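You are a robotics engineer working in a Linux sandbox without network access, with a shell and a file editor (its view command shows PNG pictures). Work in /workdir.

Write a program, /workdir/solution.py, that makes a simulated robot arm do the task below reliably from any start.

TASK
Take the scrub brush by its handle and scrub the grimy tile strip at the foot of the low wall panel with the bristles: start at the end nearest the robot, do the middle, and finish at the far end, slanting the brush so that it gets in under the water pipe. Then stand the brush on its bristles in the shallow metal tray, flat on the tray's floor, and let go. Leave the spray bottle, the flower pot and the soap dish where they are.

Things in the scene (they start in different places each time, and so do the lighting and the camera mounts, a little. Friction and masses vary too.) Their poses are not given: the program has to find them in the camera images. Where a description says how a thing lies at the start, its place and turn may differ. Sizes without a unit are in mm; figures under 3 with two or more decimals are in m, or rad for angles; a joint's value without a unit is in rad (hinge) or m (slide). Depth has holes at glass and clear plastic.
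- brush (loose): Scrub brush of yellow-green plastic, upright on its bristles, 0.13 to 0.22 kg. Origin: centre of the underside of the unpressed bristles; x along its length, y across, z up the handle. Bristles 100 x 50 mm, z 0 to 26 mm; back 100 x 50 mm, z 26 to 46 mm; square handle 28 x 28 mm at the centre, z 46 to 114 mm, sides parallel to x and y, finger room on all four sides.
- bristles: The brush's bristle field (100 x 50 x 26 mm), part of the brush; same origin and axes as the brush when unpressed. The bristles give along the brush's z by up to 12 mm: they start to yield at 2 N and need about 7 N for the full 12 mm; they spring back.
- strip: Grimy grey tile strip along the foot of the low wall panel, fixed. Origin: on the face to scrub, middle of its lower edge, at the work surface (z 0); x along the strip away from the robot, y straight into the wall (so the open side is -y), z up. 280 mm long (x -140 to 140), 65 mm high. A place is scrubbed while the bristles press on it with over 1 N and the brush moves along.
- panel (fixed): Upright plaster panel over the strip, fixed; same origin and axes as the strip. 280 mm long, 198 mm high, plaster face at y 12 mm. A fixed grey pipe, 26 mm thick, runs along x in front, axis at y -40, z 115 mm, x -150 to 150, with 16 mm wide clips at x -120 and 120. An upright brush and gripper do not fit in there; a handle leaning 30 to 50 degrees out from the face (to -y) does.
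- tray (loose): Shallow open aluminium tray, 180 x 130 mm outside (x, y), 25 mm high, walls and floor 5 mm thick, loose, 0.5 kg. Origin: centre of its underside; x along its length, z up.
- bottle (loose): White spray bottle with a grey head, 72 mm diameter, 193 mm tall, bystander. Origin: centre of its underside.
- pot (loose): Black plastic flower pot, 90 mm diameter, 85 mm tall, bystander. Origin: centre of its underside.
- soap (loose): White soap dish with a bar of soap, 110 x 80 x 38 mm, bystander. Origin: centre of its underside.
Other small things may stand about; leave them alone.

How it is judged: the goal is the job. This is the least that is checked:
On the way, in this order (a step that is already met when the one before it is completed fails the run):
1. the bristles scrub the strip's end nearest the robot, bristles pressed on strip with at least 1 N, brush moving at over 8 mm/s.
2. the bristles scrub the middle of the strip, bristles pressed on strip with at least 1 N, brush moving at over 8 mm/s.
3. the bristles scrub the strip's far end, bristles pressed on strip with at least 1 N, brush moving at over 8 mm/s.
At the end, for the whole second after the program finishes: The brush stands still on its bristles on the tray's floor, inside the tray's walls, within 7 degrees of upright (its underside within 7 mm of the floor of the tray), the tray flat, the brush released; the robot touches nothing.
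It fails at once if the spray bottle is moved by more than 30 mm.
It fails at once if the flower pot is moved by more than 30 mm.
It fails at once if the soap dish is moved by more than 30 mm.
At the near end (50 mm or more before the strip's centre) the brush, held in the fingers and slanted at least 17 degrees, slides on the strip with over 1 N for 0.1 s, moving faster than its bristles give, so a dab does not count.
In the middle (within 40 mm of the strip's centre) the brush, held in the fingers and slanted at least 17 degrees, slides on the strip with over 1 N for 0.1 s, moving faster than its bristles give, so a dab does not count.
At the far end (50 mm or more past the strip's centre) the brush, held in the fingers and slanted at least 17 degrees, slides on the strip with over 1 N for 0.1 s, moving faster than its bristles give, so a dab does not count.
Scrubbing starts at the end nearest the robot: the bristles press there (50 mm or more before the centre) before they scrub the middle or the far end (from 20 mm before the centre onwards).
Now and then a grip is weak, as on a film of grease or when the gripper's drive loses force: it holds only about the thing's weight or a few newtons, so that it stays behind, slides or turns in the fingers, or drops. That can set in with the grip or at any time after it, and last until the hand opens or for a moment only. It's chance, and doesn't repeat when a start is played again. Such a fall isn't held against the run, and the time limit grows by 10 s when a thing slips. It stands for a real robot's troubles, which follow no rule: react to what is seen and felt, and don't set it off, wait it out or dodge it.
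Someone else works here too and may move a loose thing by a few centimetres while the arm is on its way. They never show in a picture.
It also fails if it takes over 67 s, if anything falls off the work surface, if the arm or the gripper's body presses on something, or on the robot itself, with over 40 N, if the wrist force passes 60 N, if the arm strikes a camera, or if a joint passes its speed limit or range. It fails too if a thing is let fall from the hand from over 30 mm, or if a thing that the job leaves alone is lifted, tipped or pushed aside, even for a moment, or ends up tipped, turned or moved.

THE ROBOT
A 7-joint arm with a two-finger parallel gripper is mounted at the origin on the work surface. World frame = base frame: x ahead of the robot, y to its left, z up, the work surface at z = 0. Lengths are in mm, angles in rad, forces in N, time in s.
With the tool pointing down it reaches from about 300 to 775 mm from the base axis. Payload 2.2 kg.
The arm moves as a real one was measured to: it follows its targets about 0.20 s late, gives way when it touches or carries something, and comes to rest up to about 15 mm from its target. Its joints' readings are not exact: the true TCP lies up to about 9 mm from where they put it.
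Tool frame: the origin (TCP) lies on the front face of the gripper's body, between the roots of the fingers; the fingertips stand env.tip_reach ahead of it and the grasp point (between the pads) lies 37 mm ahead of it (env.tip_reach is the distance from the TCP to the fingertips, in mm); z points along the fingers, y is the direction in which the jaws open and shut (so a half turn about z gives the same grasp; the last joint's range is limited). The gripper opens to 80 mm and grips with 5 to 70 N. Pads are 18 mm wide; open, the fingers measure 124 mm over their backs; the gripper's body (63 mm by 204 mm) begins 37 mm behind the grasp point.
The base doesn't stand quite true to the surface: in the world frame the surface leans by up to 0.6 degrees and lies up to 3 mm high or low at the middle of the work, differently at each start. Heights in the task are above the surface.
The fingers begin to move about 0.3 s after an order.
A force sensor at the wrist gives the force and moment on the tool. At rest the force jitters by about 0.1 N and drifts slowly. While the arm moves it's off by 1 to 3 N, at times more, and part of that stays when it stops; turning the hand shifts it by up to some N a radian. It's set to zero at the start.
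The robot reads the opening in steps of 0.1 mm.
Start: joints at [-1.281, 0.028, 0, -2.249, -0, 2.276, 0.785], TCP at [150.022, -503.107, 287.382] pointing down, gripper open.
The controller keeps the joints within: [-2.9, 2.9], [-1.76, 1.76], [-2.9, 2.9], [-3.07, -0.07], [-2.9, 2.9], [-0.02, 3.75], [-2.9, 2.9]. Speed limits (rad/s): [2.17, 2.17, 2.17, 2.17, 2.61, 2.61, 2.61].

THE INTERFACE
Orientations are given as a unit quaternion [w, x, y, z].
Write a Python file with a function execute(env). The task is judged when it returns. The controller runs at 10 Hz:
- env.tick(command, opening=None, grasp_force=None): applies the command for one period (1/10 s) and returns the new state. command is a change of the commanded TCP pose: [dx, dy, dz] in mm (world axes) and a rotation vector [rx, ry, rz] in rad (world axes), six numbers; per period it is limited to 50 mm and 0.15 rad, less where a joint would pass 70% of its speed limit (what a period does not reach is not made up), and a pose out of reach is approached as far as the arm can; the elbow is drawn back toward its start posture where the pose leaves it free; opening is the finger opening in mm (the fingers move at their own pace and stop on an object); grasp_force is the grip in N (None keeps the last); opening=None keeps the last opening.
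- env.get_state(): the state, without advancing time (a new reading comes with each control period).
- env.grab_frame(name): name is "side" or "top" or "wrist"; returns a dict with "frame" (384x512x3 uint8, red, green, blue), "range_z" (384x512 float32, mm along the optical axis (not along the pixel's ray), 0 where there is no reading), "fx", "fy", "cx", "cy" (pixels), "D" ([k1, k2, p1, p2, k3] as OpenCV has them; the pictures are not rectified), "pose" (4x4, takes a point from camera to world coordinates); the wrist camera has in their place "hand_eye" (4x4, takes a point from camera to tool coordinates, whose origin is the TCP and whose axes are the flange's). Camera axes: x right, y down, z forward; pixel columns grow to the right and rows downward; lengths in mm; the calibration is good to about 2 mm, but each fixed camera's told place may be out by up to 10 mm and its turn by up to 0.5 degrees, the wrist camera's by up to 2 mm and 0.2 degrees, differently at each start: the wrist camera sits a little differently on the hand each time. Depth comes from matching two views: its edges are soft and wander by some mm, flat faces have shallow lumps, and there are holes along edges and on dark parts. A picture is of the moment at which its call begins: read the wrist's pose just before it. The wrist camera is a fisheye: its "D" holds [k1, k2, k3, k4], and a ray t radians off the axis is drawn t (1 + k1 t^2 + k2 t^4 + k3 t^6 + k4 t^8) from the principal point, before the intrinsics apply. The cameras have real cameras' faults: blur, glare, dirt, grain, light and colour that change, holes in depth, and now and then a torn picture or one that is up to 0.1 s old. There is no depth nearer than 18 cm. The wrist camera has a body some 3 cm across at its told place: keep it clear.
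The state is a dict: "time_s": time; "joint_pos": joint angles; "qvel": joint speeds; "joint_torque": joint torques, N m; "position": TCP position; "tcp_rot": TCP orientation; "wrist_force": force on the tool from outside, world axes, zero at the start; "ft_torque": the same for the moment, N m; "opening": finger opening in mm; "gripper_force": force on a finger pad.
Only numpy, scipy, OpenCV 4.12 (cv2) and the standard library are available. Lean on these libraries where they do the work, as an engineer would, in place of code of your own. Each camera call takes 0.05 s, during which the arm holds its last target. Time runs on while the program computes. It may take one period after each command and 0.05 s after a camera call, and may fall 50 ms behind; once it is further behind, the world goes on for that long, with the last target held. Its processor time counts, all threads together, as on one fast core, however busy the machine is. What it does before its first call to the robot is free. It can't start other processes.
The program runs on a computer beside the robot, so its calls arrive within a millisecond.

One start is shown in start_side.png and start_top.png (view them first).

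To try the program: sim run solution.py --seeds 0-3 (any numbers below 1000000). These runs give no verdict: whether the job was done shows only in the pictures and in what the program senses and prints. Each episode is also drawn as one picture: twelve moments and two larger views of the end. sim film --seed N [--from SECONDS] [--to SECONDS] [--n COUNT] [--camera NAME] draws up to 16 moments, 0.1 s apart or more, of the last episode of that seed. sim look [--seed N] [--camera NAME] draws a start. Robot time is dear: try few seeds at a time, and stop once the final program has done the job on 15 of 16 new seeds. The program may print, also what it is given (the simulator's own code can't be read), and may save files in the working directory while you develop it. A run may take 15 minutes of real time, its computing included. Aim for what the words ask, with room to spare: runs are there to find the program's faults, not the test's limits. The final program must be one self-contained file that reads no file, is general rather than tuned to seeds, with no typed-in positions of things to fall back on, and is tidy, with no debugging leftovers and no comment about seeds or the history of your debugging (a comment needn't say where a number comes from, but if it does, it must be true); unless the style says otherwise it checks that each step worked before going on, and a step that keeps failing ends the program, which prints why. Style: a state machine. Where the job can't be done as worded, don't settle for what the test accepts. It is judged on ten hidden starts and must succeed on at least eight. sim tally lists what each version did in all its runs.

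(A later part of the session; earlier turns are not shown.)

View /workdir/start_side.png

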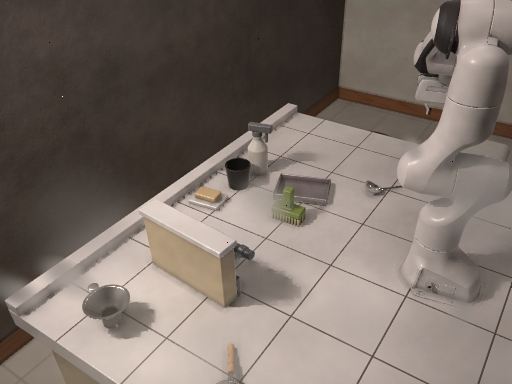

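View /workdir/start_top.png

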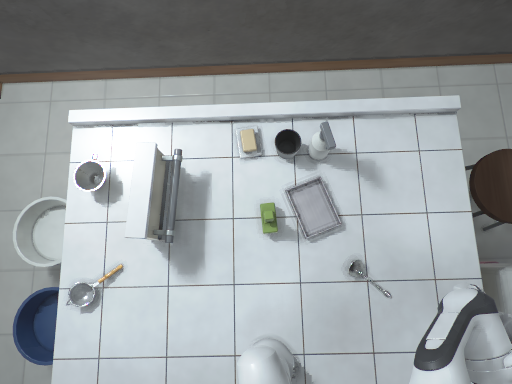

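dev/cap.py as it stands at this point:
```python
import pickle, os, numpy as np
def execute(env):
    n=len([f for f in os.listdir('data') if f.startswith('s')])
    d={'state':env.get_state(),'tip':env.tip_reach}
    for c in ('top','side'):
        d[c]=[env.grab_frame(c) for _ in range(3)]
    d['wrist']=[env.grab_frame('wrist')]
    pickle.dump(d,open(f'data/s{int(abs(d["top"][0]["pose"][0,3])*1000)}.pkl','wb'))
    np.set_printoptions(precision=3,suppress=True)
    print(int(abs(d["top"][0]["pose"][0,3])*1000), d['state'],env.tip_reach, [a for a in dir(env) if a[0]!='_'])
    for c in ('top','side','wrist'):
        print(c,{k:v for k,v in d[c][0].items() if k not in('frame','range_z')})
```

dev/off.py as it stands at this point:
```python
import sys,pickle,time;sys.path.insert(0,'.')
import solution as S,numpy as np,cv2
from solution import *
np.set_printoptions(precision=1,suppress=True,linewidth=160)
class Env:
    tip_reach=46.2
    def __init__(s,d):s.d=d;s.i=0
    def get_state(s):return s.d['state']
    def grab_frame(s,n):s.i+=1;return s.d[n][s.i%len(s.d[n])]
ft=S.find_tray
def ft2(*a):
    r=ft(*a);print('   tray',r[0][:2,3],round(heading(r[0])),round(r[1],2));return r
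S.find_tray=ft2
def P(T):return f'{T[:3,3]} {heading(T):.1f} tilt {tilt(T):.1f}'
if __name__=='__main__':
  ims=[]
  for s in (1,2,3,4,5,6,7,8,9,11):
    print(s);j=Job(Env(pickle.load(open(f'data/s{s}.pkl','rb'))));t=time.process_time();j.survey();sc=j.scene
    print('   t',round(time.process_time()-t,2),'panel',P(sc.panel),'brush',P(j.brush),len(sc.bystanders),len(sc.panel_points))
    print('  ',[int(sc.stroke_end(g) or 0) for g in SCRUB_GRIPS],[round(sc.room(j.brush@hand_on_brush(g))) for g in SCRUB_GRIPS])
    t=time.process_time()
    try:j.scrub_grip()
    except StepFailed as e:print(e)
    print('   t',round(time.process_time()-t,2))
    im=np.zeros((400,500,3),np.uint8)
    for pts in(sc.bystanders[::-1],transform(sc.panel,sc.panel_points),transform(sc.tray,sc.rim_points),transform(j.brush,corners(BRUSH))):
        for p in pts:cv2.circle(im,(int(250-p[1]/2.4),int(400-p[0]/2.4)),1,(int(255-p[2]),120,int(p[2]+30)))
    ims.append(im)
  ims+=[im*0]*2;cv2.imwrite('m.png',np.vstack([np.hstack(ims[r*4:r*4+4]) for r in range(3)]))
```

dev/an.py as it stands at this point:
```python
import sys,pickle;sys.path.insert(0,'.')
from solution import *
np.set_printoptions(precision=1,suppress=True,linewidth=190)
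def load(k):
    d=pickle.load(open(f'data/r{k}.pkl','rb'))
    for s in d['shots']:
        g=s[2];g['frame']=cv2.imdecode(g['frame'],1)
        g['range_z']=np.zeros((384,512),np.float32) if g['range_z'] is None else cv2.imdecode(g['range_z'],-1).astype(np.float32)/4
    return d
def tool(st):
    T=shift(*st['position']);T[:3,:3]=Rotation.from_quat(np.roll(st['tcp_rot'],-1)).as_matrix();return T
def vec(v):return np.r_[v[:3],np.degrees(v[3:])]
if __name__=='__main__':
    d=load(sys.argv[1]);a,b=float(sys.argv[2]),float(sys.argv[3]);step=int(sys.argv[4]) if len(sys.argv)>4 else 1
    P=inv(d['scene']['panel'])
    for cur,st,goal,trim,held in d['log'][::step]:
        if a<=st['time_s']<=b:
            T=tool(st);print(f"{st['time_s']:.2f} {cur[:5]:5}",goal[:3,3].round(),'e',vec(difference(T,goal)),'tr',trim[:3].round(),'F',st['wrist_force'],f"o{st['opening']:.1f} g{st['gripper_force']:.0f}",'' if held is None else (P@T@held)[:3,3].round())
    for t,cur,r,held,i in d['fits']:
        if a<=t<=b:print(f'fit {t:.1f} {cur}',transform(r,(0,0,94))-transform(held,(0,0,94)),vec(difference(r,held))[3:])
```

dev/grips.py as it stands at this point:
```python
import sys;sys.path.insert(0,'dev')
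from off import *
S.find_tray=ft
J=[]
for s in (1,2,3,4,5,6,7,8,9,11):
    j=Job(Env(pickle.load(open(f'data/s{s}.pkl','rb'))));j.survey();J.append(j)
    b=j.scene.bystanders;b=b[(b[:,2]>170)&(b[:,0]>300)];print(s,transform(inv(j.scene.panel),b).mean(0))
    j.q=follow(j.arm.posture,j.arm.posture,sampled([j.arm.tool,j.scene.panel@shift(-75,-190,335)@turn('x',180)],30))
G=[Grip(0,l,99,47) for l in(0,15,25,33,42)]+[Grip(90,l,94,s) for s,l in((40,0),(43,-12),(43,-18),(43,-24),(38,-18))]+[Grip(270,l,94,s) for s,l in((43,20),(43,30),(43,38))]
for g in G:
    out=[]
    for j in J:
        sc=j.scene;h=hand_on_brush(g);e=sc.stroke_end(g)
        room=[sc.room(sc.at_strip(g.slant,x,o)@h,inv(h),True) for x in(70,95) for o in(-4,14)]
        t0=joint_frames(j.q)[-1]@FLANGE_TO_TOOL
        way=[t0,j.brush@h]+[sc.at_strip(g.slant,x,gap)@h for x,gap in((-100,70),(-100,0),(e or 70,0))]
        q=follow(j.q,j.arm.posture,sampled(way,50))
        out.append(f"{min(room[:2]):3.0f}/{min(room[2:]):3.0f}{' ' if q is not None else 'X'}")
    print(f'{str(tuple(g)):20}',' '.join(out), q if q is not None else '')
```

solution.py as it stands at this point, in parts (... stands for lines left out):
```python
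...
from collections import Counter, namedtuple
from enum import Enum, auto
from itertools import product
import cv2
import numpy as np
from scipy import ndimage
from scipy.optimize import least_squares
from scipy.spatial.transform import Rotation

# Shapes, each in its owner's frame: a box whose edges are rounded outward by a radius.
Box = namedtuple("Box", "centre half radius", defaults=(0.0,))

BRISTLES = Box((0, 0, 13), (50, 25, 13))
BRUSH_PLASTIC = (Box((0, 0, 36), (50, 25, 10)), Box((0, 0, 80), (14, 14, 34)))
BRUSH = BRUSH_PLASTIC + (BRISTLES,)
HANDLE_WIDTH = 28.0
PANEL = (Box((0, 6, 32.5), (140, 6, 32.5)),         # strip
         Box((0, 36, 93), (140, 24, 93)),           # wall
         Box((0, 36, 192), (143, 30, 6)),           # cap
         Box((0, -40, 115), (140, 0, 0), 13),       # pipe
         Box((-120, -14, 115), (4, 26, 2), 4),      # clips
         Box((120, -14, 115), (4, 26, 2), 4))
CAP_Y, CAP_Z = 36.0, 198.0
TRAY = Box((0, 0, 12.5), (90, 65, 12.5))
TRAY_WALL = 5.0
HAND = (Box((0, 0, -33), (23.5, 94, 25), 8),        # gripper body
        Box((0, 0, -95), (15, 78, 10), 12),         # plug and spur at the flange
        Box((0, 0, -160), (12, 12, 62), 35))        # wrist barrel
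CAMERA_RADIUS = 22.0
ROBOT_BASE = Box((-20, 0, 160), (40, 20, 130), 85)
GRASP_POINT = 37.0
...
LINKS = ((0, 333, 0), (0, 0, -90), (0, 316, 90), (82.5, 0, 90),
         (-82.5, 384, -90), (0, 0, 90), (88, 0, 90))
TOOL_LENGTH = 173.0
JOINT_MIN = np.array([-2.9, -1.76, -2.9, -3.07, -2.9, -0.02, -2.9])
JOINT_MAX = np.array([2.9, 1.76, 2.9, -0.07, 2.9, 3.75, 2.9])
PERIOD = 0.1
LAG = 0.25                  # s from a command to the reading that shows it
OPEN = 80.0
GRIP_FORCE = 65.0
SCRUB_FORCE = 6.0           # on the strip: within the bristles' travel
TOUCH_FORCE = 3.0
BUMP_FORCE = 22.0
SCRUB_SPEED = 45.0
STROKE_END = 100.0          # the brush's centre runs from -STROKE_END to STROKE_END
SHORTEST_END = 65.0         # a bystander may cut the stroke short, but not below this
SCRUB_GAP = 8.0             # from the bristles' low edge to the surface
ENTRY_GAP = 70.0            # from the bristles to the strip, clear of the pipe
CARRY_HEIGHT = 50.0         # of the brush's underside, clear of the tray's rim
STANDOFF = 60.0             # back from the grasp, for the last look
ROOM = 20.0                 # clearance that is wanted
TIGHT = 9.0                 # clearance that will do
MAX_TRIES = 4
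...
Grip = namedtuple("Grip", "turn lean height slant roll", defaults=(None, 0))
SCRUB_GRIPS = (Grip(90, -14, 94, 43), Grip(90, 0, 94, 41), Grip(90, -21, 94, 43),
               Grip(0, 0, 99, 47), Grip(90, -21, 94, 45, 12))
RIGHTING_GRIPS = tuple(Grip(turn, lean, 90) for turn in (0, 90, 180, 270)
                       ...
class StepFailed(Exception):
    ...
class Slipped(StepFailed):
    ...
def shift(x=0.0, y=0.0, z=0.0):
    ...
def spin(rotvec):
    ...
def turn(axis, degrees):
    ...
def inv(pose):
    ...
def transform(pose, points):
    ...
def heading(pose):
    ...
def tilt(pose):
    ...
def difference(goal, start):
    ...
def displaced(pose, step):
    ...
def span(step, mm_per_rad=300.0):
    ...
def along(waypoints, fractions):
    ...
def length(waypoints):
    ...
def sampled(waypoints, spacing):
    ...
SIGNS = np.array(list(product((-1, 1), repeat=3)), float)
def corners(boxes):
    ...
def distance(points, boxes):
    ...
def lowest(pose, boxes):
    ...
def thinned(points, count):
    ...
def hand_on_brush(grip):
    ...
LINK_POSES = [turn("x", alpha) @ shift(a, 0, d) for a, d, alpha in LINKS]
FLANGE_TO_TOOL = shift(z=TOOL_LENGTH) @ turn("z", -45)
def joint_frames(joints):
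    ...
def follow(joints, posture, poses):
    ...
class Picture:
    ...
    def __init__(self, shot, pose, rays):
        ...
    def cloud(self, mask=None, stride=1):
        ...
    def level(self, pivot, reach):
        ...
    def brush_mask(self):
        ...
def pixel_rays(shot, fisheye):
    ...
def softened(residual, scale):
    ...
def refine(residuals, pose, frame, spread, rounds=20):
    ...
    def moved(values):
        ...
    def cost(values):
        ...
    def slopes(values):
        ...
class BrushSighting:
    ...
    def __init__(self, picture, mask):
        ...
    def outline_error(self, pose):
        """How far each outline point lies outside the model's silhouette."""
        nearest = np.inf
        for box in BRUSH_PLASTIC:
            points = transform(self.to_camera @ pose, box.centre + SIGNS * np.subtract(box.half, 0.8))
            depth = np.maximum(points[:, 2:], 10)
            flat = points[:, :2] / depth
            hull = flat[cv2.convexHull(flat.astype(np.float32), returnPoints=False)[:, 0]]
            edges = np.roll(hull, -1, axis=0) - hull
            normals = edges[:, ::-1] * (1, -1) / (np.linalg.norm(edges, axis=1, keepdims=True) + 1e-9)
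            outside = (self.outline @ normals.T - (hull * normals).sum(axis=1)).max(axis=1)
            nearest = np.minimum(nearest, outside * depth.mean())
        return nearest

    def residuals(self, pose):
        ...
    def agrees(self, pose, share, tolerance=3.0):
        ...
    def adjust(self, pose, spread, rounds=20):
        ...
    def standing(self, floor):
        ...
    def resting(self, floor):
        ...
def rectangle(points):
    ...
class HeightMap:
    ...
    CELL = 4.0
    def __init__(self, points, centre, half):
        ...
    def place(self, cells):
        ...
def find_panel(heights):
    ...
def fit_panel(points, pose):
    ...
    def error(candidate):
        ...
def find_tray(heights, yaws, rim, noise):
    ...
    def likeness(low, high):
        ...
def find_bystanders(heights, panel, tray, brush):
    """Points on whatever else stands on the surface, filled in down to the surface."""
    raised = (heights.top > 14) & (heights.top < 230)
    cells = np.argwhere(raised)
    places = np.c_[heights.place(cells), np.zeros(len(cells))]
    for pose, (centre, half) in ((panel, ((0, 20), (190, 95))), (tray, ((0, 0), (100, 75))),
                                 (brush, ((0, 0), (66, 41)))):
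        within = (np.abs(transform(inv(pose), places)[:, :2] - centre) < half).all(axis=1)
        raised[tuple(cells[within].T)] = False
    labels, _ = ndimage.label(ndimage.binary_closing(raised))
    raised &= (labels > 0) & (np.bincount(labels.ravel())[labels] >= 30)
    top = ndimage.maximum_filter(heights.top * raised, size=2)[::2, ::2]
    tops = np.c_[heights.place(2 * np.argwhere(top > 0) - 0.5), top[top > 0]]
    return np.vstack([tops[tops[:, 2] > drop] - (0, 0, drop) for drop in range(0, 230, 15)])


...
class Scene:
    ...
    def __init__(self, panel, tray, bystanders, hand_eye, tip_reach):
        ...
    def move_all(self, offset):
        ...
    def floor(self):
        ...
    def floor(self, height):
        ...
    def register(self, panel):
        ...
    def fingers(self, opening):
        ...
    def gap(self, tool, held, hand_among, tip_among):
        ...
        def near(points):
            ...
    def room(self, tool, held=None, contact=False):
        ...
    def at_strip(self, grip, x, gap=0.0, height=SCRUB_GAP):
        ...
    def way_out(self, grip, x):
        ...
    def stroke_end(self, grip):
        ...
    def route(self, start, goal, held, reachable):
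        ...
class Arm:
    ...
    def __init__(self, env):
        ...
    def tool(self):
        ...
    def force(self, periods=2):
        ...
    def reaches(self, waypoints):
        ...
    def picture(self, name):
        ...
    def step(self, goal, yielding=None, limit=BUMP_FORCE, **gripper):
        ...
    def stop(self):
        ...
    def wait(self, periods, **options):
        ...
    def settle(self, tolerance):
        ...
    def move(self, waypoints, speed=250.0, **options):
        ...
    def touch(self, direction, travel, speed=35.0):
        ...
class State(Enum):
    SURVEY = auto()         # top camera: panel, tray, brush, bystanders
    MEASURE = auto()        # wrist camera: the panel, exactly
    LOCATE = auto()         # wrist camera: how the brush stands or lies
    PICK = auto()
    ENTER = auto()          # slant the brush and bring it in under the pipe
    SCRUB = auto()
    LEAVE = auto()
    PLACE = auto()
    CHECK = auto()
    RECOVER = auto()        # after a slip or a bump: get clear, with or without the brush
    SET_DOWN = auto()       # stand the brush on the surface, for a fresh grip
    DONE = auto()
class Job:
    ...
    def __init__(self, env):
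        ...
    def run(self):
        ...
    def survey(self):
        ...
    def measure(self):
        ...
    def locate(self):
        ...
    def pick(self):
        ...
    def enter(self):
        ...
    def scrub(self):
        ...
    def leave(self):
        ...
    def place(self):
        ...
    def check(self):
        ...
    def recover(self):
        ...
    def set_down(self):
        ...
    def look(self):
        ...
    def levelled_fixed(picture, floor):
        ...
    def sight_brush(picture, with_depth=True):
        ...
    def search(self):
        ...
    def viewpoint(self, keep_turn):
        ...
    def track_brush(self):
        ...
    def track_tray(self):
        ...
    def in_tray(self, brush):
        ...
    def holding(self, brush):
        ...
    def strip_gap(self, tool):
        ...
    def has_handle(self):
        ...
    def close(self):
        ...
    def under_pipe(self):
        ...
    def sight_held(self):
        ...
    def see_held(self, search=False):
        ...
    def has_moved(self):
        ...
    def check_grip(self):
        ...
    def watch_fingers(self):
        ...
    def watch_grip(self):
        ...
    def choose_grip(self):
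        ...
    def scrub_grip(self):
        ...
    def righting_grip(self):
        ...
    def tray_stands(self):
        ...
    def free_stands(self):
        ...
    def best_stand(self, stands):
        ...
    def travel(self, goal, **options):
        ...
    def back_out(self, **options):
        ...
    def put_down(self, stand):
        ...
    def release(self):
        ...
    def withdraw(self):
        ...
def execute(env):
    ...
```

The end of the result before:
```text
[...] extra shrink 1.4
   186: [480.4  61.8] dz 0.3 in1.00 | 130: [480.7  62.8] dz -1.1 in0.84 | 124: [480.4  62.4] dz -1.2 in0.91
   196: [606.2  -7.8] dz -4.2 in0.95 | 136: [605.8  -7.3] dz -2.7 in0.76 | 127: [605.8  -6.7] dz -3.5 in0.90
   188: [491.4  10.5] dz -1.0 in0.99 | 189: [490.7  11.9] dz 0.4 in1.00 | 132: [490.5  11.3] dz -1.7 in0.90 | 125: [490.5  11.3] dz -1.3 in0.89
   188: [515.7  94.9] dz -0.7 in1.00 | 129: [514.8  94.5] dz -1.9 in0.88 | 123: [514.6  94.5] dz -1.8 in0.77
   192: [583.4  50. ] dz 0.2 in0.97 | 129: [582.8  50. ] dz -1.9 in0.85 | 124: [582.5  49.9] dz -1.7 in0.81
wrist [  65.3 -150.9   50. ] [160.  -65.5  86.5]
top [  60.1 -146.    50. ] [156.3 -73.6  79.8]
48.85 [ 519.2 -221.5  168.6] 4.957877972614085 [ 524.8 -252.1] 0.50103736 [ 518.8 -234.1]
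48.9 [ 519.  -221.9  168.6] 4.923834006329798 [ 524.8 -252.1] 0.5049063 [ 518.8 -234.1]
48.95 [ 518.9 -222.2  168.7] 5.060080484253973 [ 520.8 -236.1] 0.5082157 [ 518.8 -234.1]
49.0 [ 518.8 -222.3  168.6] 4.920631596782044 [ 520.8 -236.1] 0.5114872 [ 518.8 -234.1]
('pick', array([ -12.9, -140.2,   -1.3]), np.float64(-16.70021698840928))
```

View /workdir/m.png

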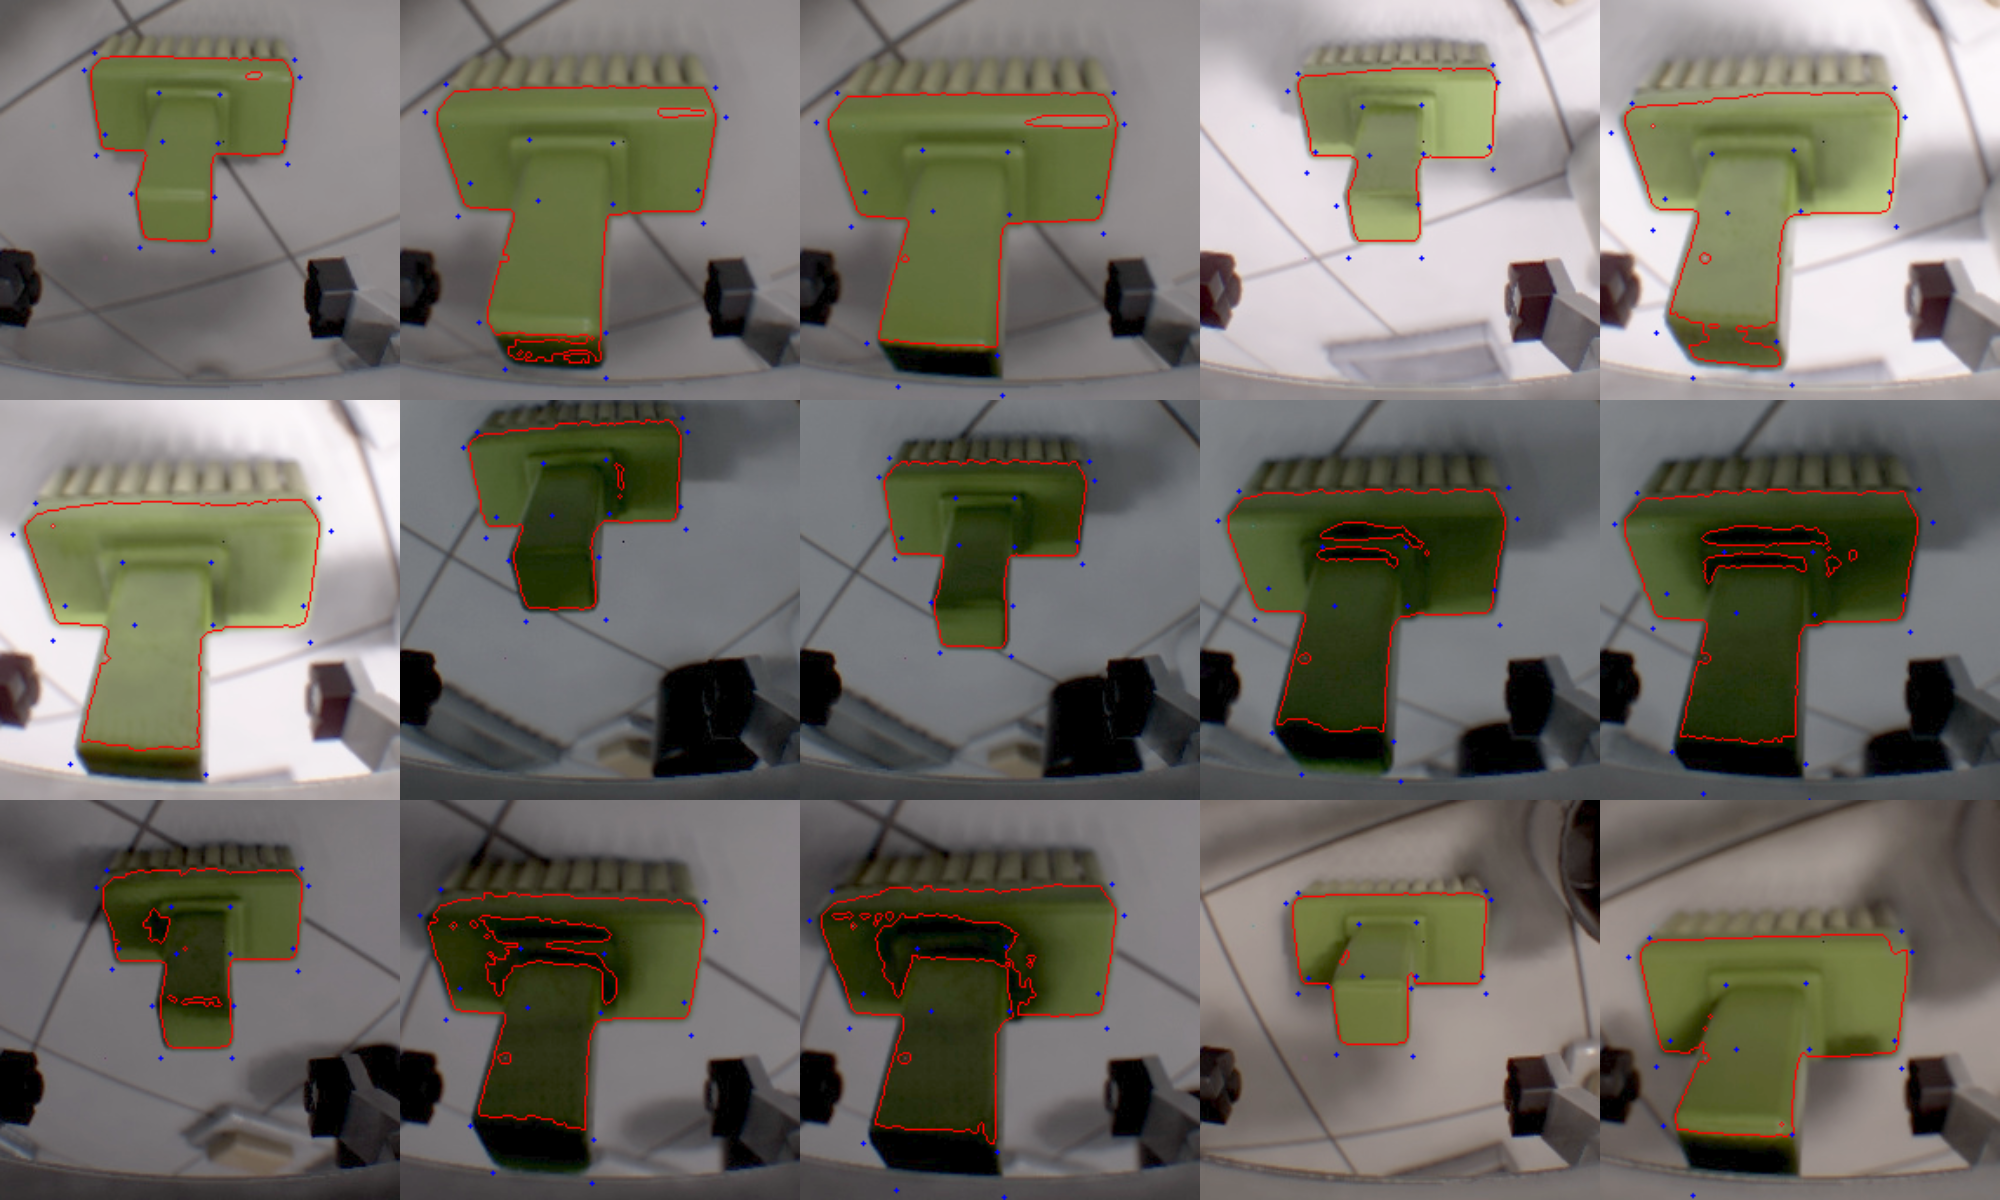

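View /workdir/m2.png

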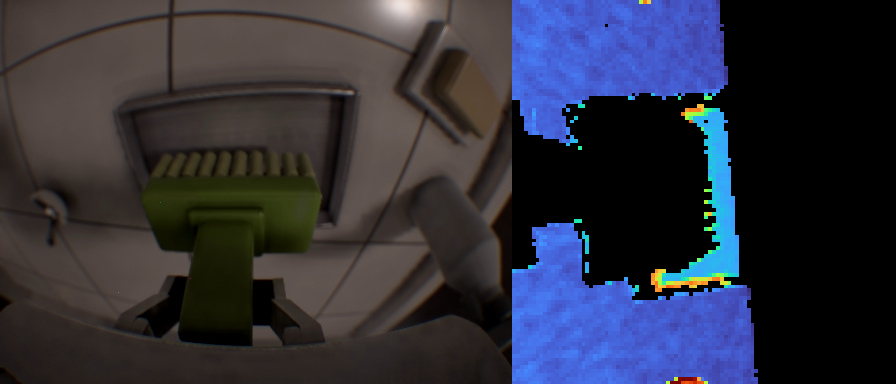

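```bash
cd /workdir; mkdir -p looks; for s in $(seq 100 169); do f=$(sim look --seed $s --camera top | sed 's/picture: //'); mv $f looks/$s.png; done
python3 -c "
import cv2,numpy as np
ims=[]
for s in range(100,170):
    i=cv2.imread(f'looks/{s}.png')[90:280,110:390].copy();i=np.clip(i*(170/np.median(i)),0,255).astype(np.uint8);cv2.putText(i,str(s),(3,183),0,.5,(0,0,255),1);ims.append(i)
cv2.imwrite('m.png',np.vstack([np.hstack(ims[r*7:r*7+7]) for r in range(10)]))"
```

View /workdir/m.png

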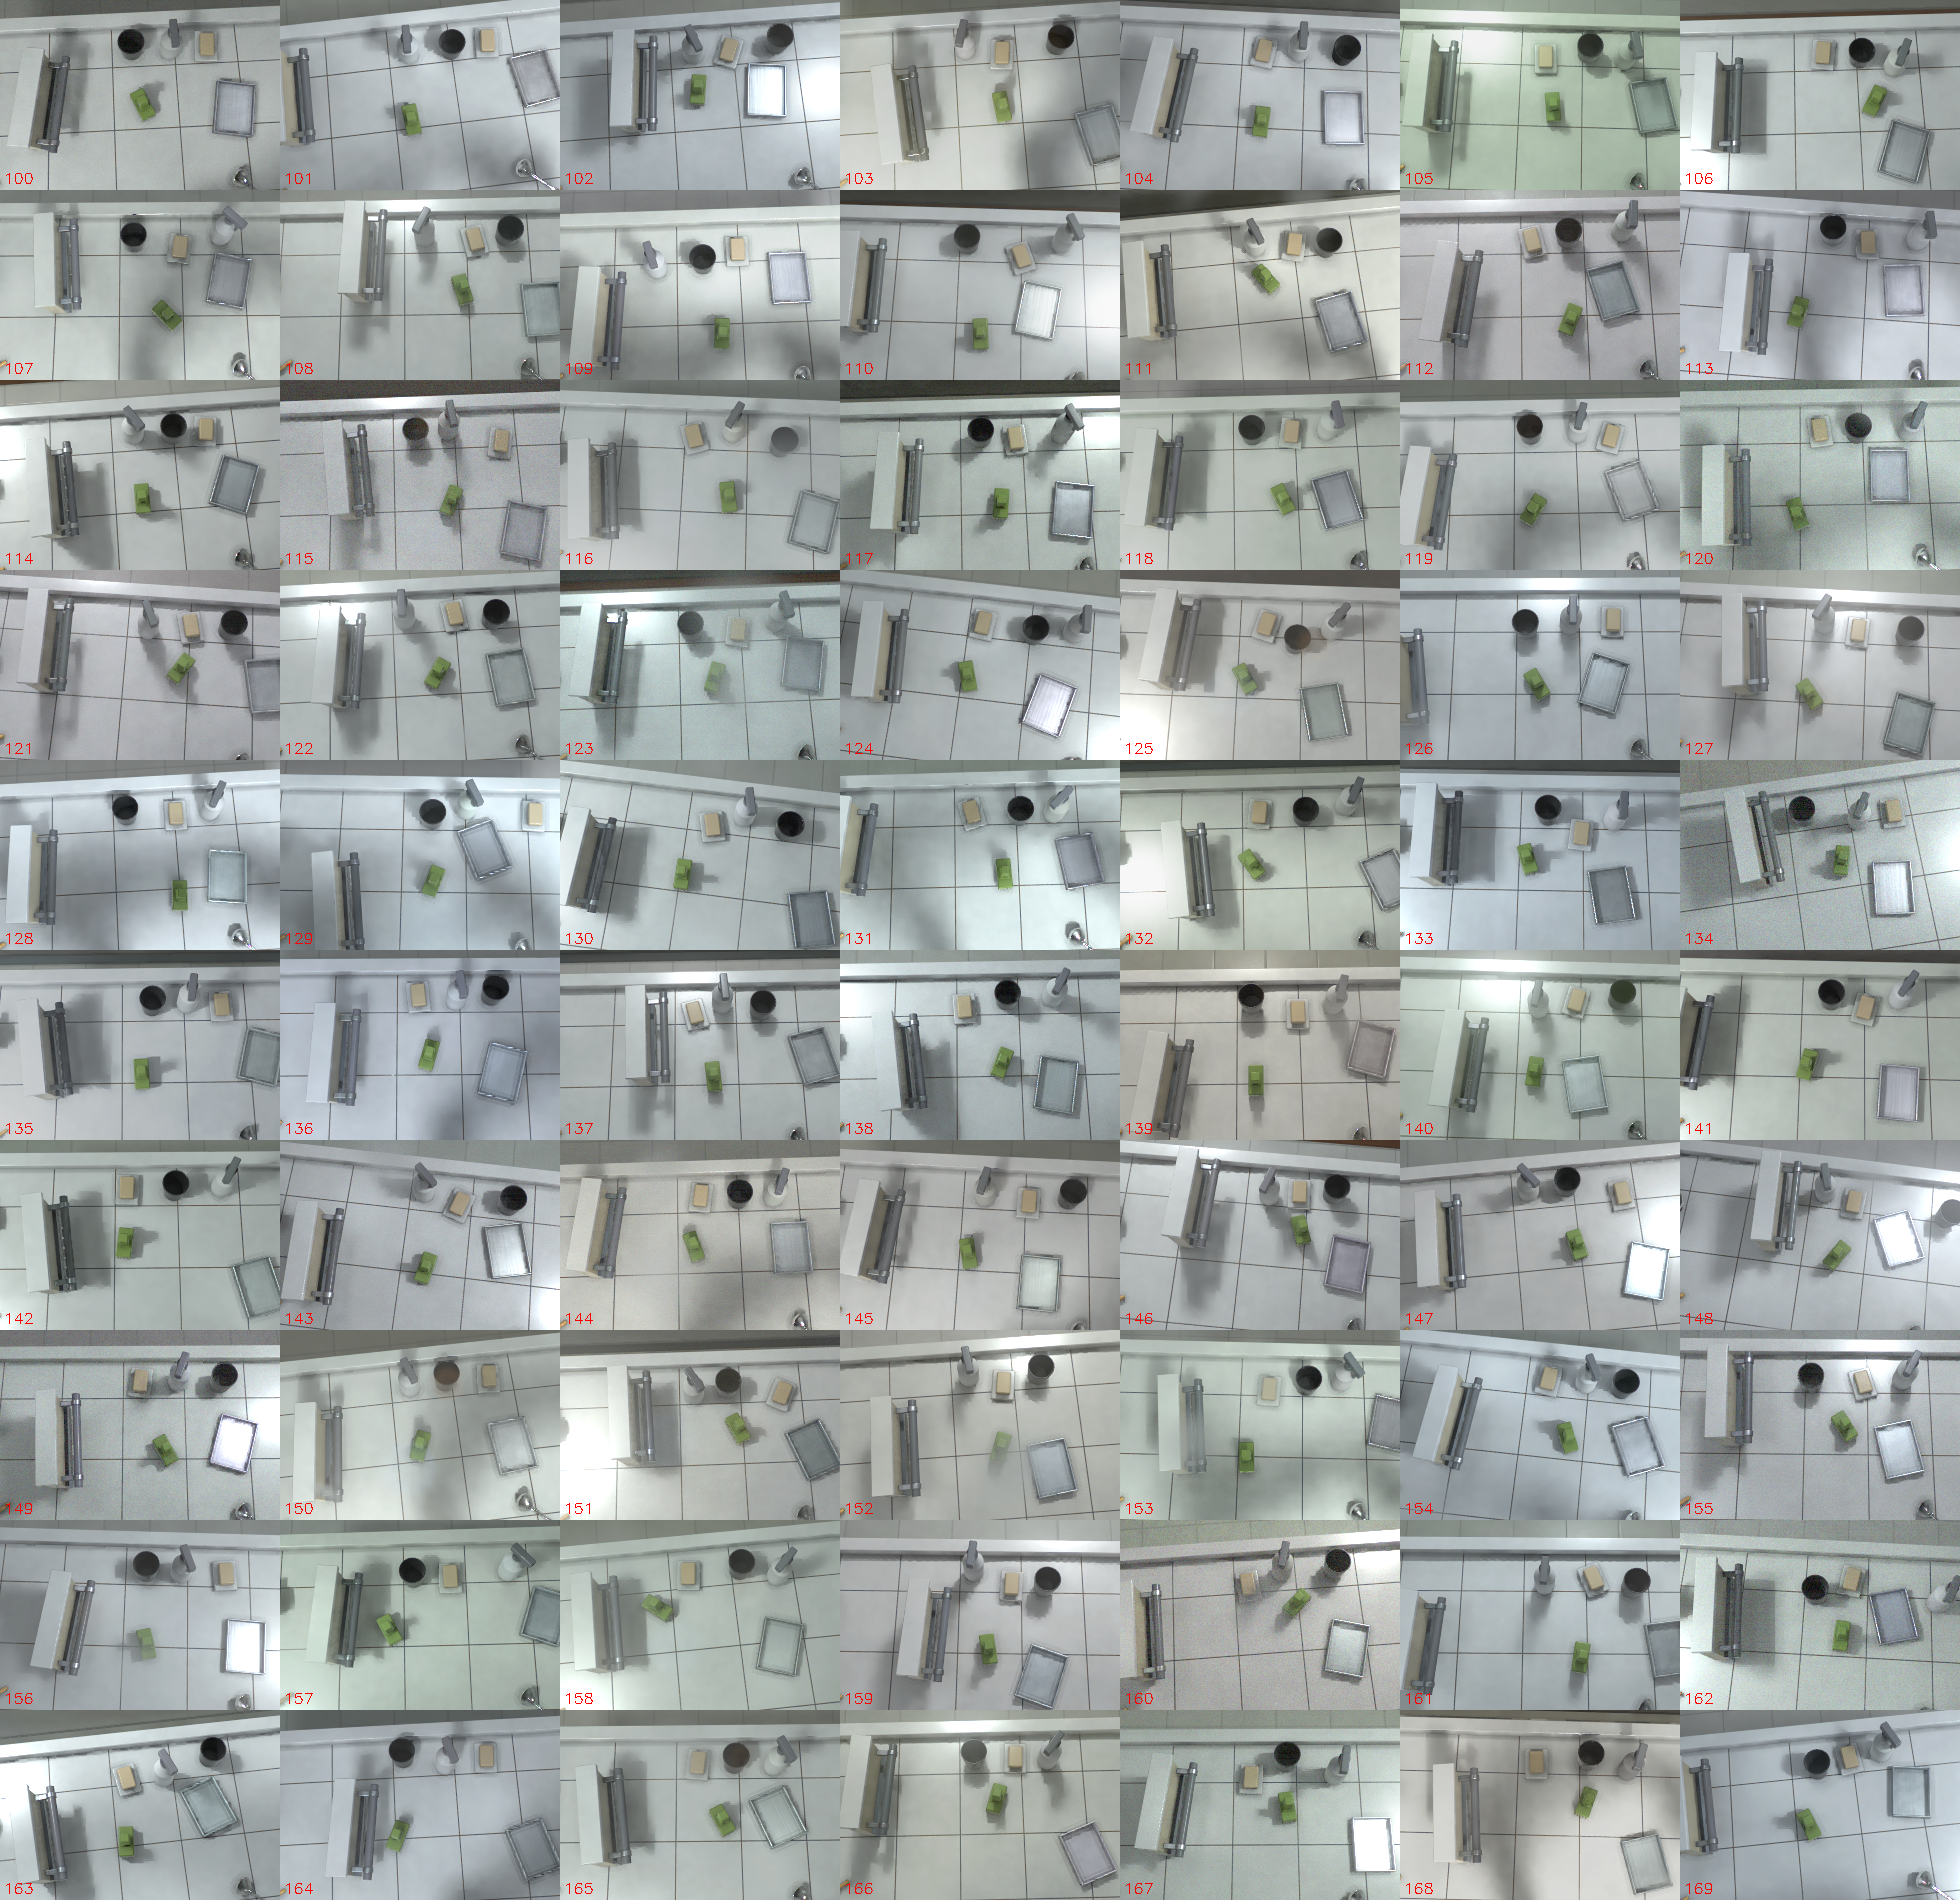

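```bash
cd /workdir; cat > dev/cap.py <<'E'
import pickle
def execute(env):
    d={'state':env.get_state()}
    d['top']=[env.grab_frame('top') for _ in range(3)];d['side']=[env.grab_frame('side')];d['wrist']=[env.grab_frame('wrist')]
    pickle.dump(d,open('data/last.pkl','wb'))
E
for s in 21 102 108 109 134 137 146 148 151 159 164 152; do sim run dev/cap.py --seeds $s >/dev/null; mv data/last.pkl data/s$s.pkl; done
python3 - <<'E'
exec(open('dev/ed.py').read())
rep("np.subtract(box.half, 0.8)","np.subtract(box.half, BRUSH_ROUNDING)")
rep("HANDLE_WIDTH = 28.0\n","HANDLE_WIDTH = 28.0\nBRUSH_ROUNDING = 2.4        # its rounded edges make the outline this much smaller\n")
rep("((0, 20), (190, 95))","((0, 27), (185, 88))")
save()
E
cat > dev/tight.py <<'E'
import sys;sys.path.insert(0,'dev')
from off import *
ims=[]
for s in (9,11,21,102,108,109,134,137,146,148,151,159,164,152):
    print(s,end='');j=Job(Env(pickle.load(open(f'data/s{s}.pkl','rb'))));j.survey();sc=j.scene
    b=transform(inv(sc.panel),sc.bystanders);hi=b[(b[:,2]>165)&(sc.bystanders[:,0]>300)]
    print('    panel',sc.panel[:2,3],round(heading(sc.panel)),'head',hi.min(0)[:2],hi.max(0)[:2],'brush',(inv(sc.panel)@j.brush)[:2,3],[int(sc.stroke_end(g) or 0) for g in SCRUB_GRIPS],[round(sc.room(j.brush@hand_on_brush(g))) for g in SCRUB_GRIPS])
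    im=np.zeros((400,400,3),np.uint8);im[::50]=50;im[:,::50]=50
    for pts in(b[np.argsort(b[:,2])],sc.panel_points,transform(inv(sc.panel)@j.brush,corners(BRUSH))):
        for p in pts:cv2.circle(im,(int(50-p[1]),int(250-p[0])),2,[int(x) for x in cv2.applyColorMap(np.uint8([[np.clip(p[2]*1.2,0,255)]]),cv2.COLORMAP_TURBO)[0,0]],-1)
    cv2.putText(im,str(s),(330,390),0,.8,(255,255,255),2);ims.append(im)
ims+=[im*0];cv2.imwrite('m.png',np.vstack([np.hstack(ims[r*5:r*5+5]) for r in range(3)]))
E
export OMP_NUM_THREADS=1 OPENBLAS_NUM_THREADS=1; python3 dev/tight.py
```

View /workdir/m.png

```text
9   tray [ 486. -194.] -18 0.85
    panel [555.8 286.9] 5 head [  92.4 -249.2] [ 175.4 -204.6] brush [ -36.4 -214.3] [95, 0, 100, 0, 100] [40, 40, 40, 40, 40]
11   tray [ 590. -250.] -2 0.89
    panel [559.4 253.4] -8 head [ 141.4 -195.4] [ 219.5 -138.1] brush [ -22.  -172.8] [0, 0, 65, 0, 75] [25, 40, 11, 30, 11]
21   tray [ 526. -222.] 6 0.88
    panel [620.6 198.4] -7 head [ 133.8 -443.8] [ 223.1 -399.1] brush [ -17.  -138.6] [0, 0, 0, 0, 0] [19, 38, 5, 19, 5]
102   tray [ 590. -206.] -10 0.87
    panel [621.4 205.3] -3 head [  72.  -192.9] [ 158.6 -142.1] brush [ -10.  -178.3] [0, 0, 0, 0, 0] [-20, -20, -17, 0, -17]
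108   tray [ 474. -370.] -2 0.86
    panel [644.8 211.4] -2 head [  53.5 -190.4] [ 135.5 -143.8] brush [ -89.7 -308.4] [0, 0, 0, 0, 0] [40, 40, 40, 40, 40]
109   tray [ 614. -294.] -2 0.89
    panel [472.5 308.8] -3 head [ 146.2 -166.3] [ 225.7 -114.7] brush [ -32.  -359.8] [0, 0, 0, 0, 65] [40, 40, 40, 40, 40]
134   tray [ 430. -226.] -10 0.88
    panel [639.7 191.2] 5 head [ -30.8 -363. ] [  46.9 -302.5] brush [-116.8 -246. ] [95, 95, 95, 0, 100] [11, 5, 16, 8, 16]
137   tray [ 546. -370.] 14 0.92
    panel [595.6 181.4] 3 head [  84.5 -251.8] [ 172.8 -220.3] brush [-129.4 -189.9] [100, 0, 100, 0, 100] [32, 40, 20, 40, 20]
146   tray [ 494. -258.] -10 0.92
    panel [639.4 263.5] -3 head [  31.6 -242. ] [ 113.2 -197.3] brush [ -29.8 -350.8] [0, 0, 100, 0, 75] [36, 40, 29, 40, 29]
148   tray [ 602. -226.] 22 0.88
    panel [638.5 184.7] 4 head [  28.2 -156.8] [ 117.1 -119.9] brush [-145.8 -193.5] [0, 0, 0, 0, 0] [40, 40, 40, 40, 40]
151   tray [ 498. -346.] 22 0.89
    panel [604.3 247.7] 3 head [  44.7 -219.2] [ 118.3 -172.5] brush [ -49.  -329.1] [0, 0, 0, 0, 70] [38, 40, 34, 40, 34]
159   tray [ 378. -178.] -18 0.92
    panel [505.4 182.3] -4 head [ 193.8 -125.7] [290.7 -94.9] brush [ -30.  -183.6] [75, 75, 75, 100, 95] [31, 40, 18, 37, 18]
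164   tray [ 398. -362.] 14 0.91
    panel [478.6 209. ] -5 head [ 206.6 -295.3] [ 293.6 -252. ] brush [  -6.2 -116. ] [100, 100, 100, 100, 100] [10, 20, 3, 4, 3]
152   tray [ 382. -210.] 6 0.92
    panel [468.  271.1] 1 head [ 204.5 -242.4] [ 292.8 -210.6] brush [   2.3 -319.4] [100, 100, 100, 100, 100] [40, 40, 40, 40, 40]
```

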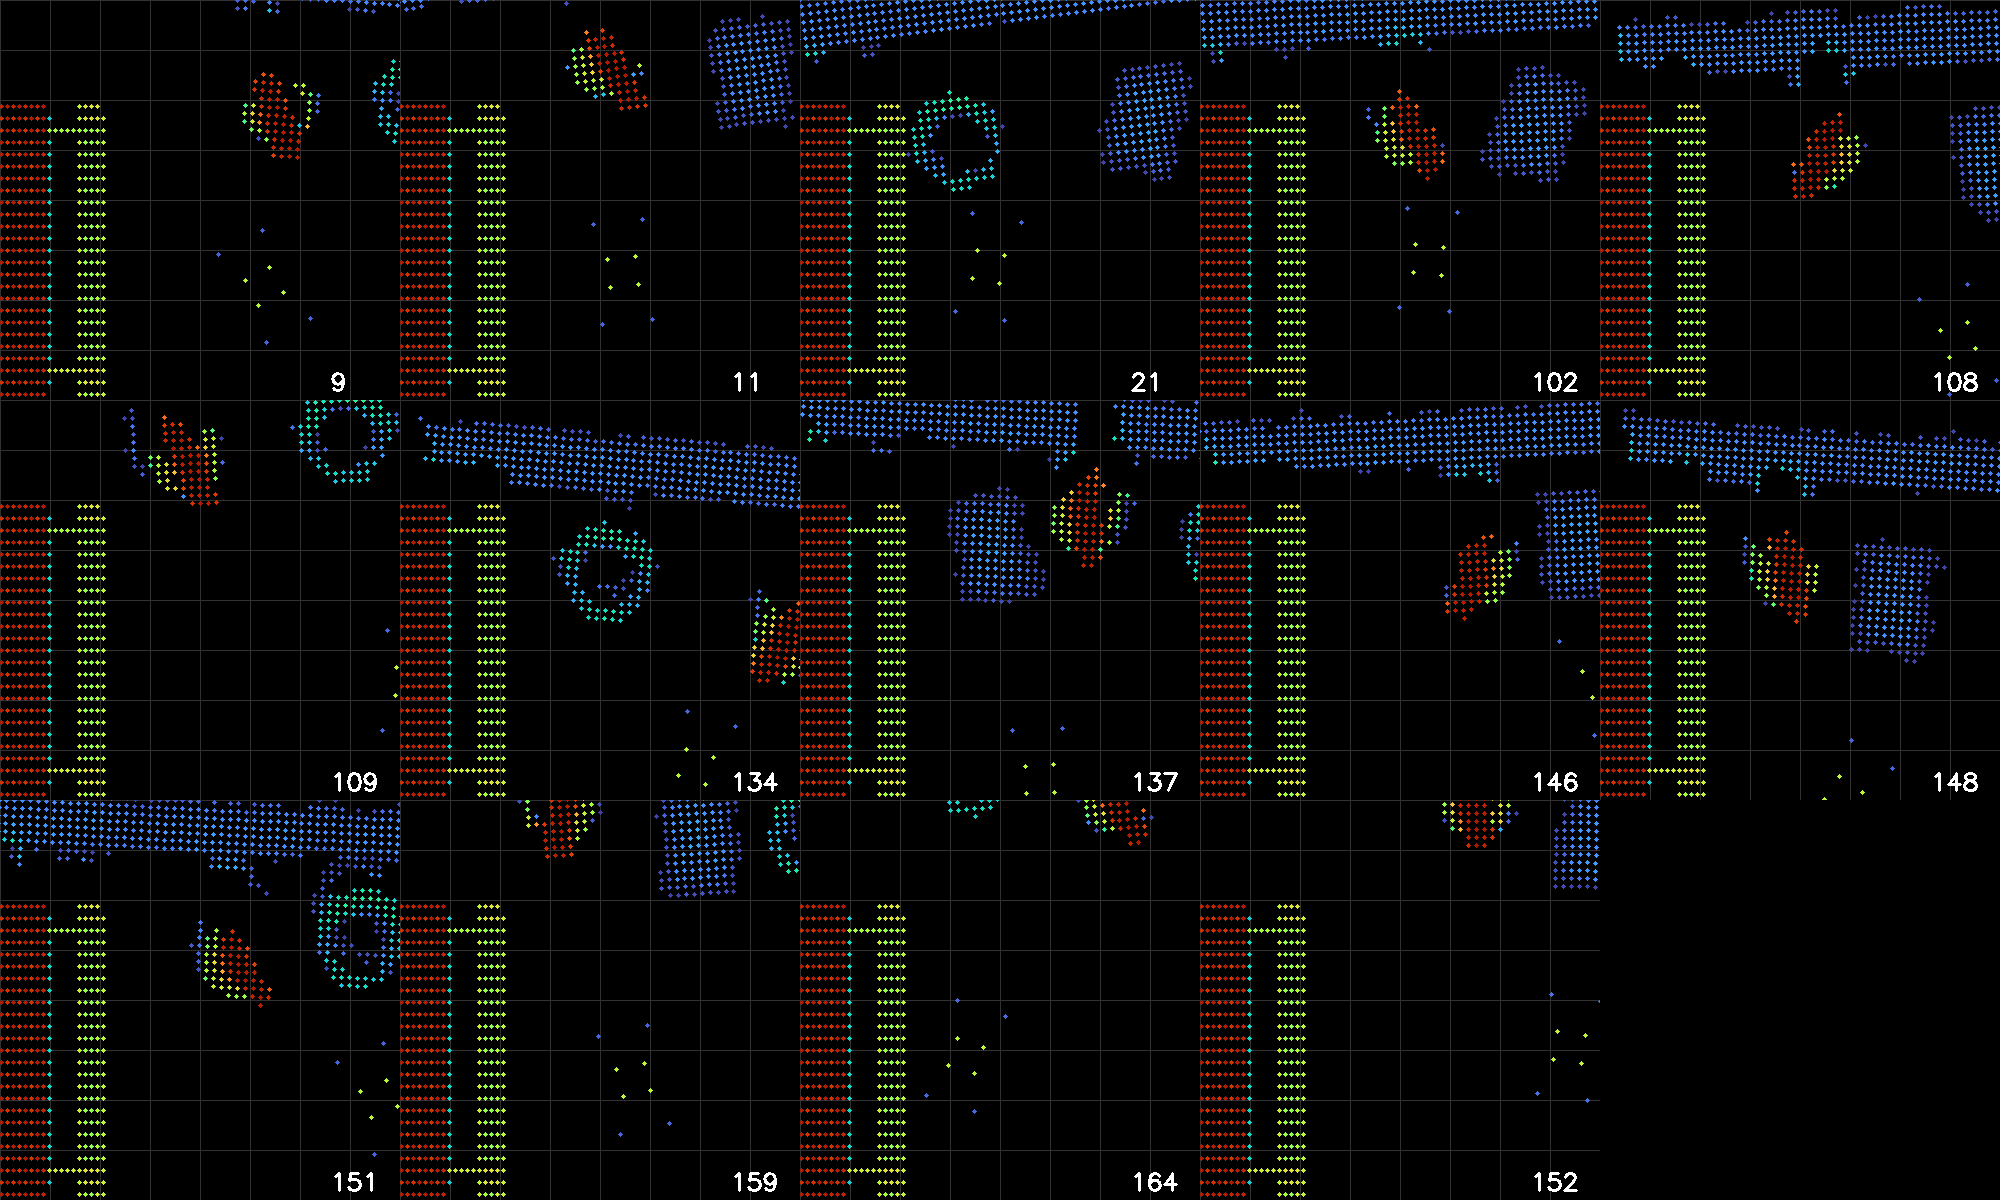

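```bash
cd /workdir; cat > dev/prof.py <<'E'
import sys;sys.path.insert(0,'dev')
from an import *
log,sh=pickle.load(open('data/p0.pkl','rb'))
im=np.zeros((800,2000,3),np.uint8)
for k,col in(('panel_wrist',(0,255,255)),('tray_wrist',(255,200,0))):
    st,g=sh[k];T=tool(st);p=Picture(g,T@g['hand_eye'],pixel_rays(g,True));f=p.level(T[:3,3],300);P=p.cloud()-(0,0,f)
    for c0,off in(((705,-100),200),((705,-250),600)):
        Q=P[(np.linalg.norm(P[:,:2]-c0,axis=1)<75)&(P[:,2]>8)]
        B=Q[(Q[:,2]>20)&(Q[:,2]<80)]
        if len(B)<50:continue
        r=least_squares(lambda c:np.linalg.norm(B[:,:2]-c[:2],axis=1)-c[2],[*c0,36],loss='cauchy').x;print(k,r)
        for q in Q:cv2.circle(im,(int(off+3*np.linalg.norm(q[:2]-r[:2])),int(750-3*q[2])),0,col)
im[750::-30]|=50;im[:,20::30]|=50
d=load(0);
for s in(3,102):
  f=pickle.load(open(f'data/s{s}.pkl','rb'))['side'][0]
  im[:384,976:1488]=f['frame'][...,::-1] if s==3 else im[:384,976:1488]
  if s==102:im[:768,1488:2000]=cv2.resize(f['frame'][90:282,170:298,::-1],(512,768),interpolation=cv2.INTER_CUBIC)
cv2.imwrite('m.png',im)
E
python3 dev/prof.py
cat > dev/grips4.py <<'E'
import sys;sys.path.insert(0,'dev')
from off import *
S.find_tray=ft
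S.HAND=(Box((0,0,-33),(15,94,25),8),Box((0,0,-62),(12,12,4),20),Box((0,0,-95),(15,78,10),12),Box((0,0,-160),(14,14,60),32));S.CAMERA_RADIUS=19
J=[]
for s in (11,21,102,108,109,146,148,151):
    j=Job(Env(pickle.load(open(f'data/s{s}.pkl','rb'))));j.survey();J.append(j.scene)
sc=J[0]
grid=np.mgrid[-130:131:4,-56:-24:1.5,98:130:1.5].reshape(3,-1).T;pipe=transform(sc.panel,grid[abs(distance(grid,PANEL[3:4]))<.8])
res=[]
for slant,phi,roll,ht in product((33,36,40,45,50),(10,14,18,22,28),(0,8,14,20),(94,102)):
    g=Grip(90,phi-slant,ht,slant,roll);h=hand_on_brush(g);sc=J[0]
    b=sc.at_strip(g,50,-3,6);pc=min(distance(transform(inv(b),pipe),BRUSH).min(),distance(transform(inv(b@h),pipe),sc.fingers(28)).min())
    hp=distance(transform(inv(b@h)@sc.panel,sc.panel_points),sc.hand).min()
    if pc<4 or hp<8:continue
    r=[min(sc.gap(sc.at_strip(g,x,o,6)@h,inv(h),sc.bystanders,sc.bystanders) for x,o in((63,-2),(30,0),(55,6))) for sc in J]
    res.append((np.minimum(r,10).sum(),tuple(g),round(pc),round(hp),np.round(r)))
for r in sorted(res,key=lambda r:-r[0])[:16]:print(*r[1:])
E
export OMP_NUM_THREADS=1 OPENBLAS_NUM_THREADS=1; python3 dev/grips4.py
```

View /workdir/m.png

```text
panel_wrist [708.7 -97.   35.7]
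panel_wrist [ 697.4 -233.5   39. ]
tray_wrist [702.7 -96.6  35.7]
tray_wrist [ 690.4 -235.    38.7]
(90, -30, 102, 40, 14) 5 11 [40. -2. 28. 18. 33. 40. -3. 40.]
(90, -26, 94, 40, 14) 5 12 [40. -2. 27. 15. 33. 40. -3. 40.]
(90, -22, 94, 36, 8) 5 8 [40. -3. 25. 11. 25. 40. -3. 40.]
(90, -26, 102, 40, 14) 5 19 [40. -2. 24. 12. 31. 40. -6. 40.]
(90, -22, 102, 36, 8) 5 16 [40. -3. 23.  9. 23. 40. -5. 40.]
(90, -30, 102, 40, 8) 9 10 [40. -4. 22. 10. 23. 40. -5. 40.]
(90, -19, 102, 33, 0) 6 10 [35. -3. 19.  8. 13. 40. -5. 36.]
(90, -22, 94, 40, 14) 5 19 [40. -2. 22.  9. 30. 40. -7. 38.]
(90, -31, 94, 45, 14) 8 15 [40. -3. 22. 10. 29. 40. -8. 39.]
(90, -35, 102, 45, 14) 8 14 [40. -3. 22. 12. 28. 40. -8. 40.]
(90, -40, 94, 50, 14) 7 12 [40. -4. 22. 12. 28. 40. -9. 40.]
(90, -26, 94, 40, 8) 9 11 [40. -4. 21.  6. 21. 40. -8. 39.]
(90, -30, 102, 40, 0) 14 8 [31. -3. 15.  6. 11. 40. -8. 36.]
(90, -22, 102, 40, 14) 5 26 [ 40.  -2.  19.   6.  27.  40. -10.  35.]
(90, -15, 94, 33, 0) 6 11 [32. -3. 16.  3. 10. 40. -9. 27.]
(90, -18, 94, 36, 8) 5 16 [ 40.  -3.  21.   4.  21.  40. -10.  35.]
```

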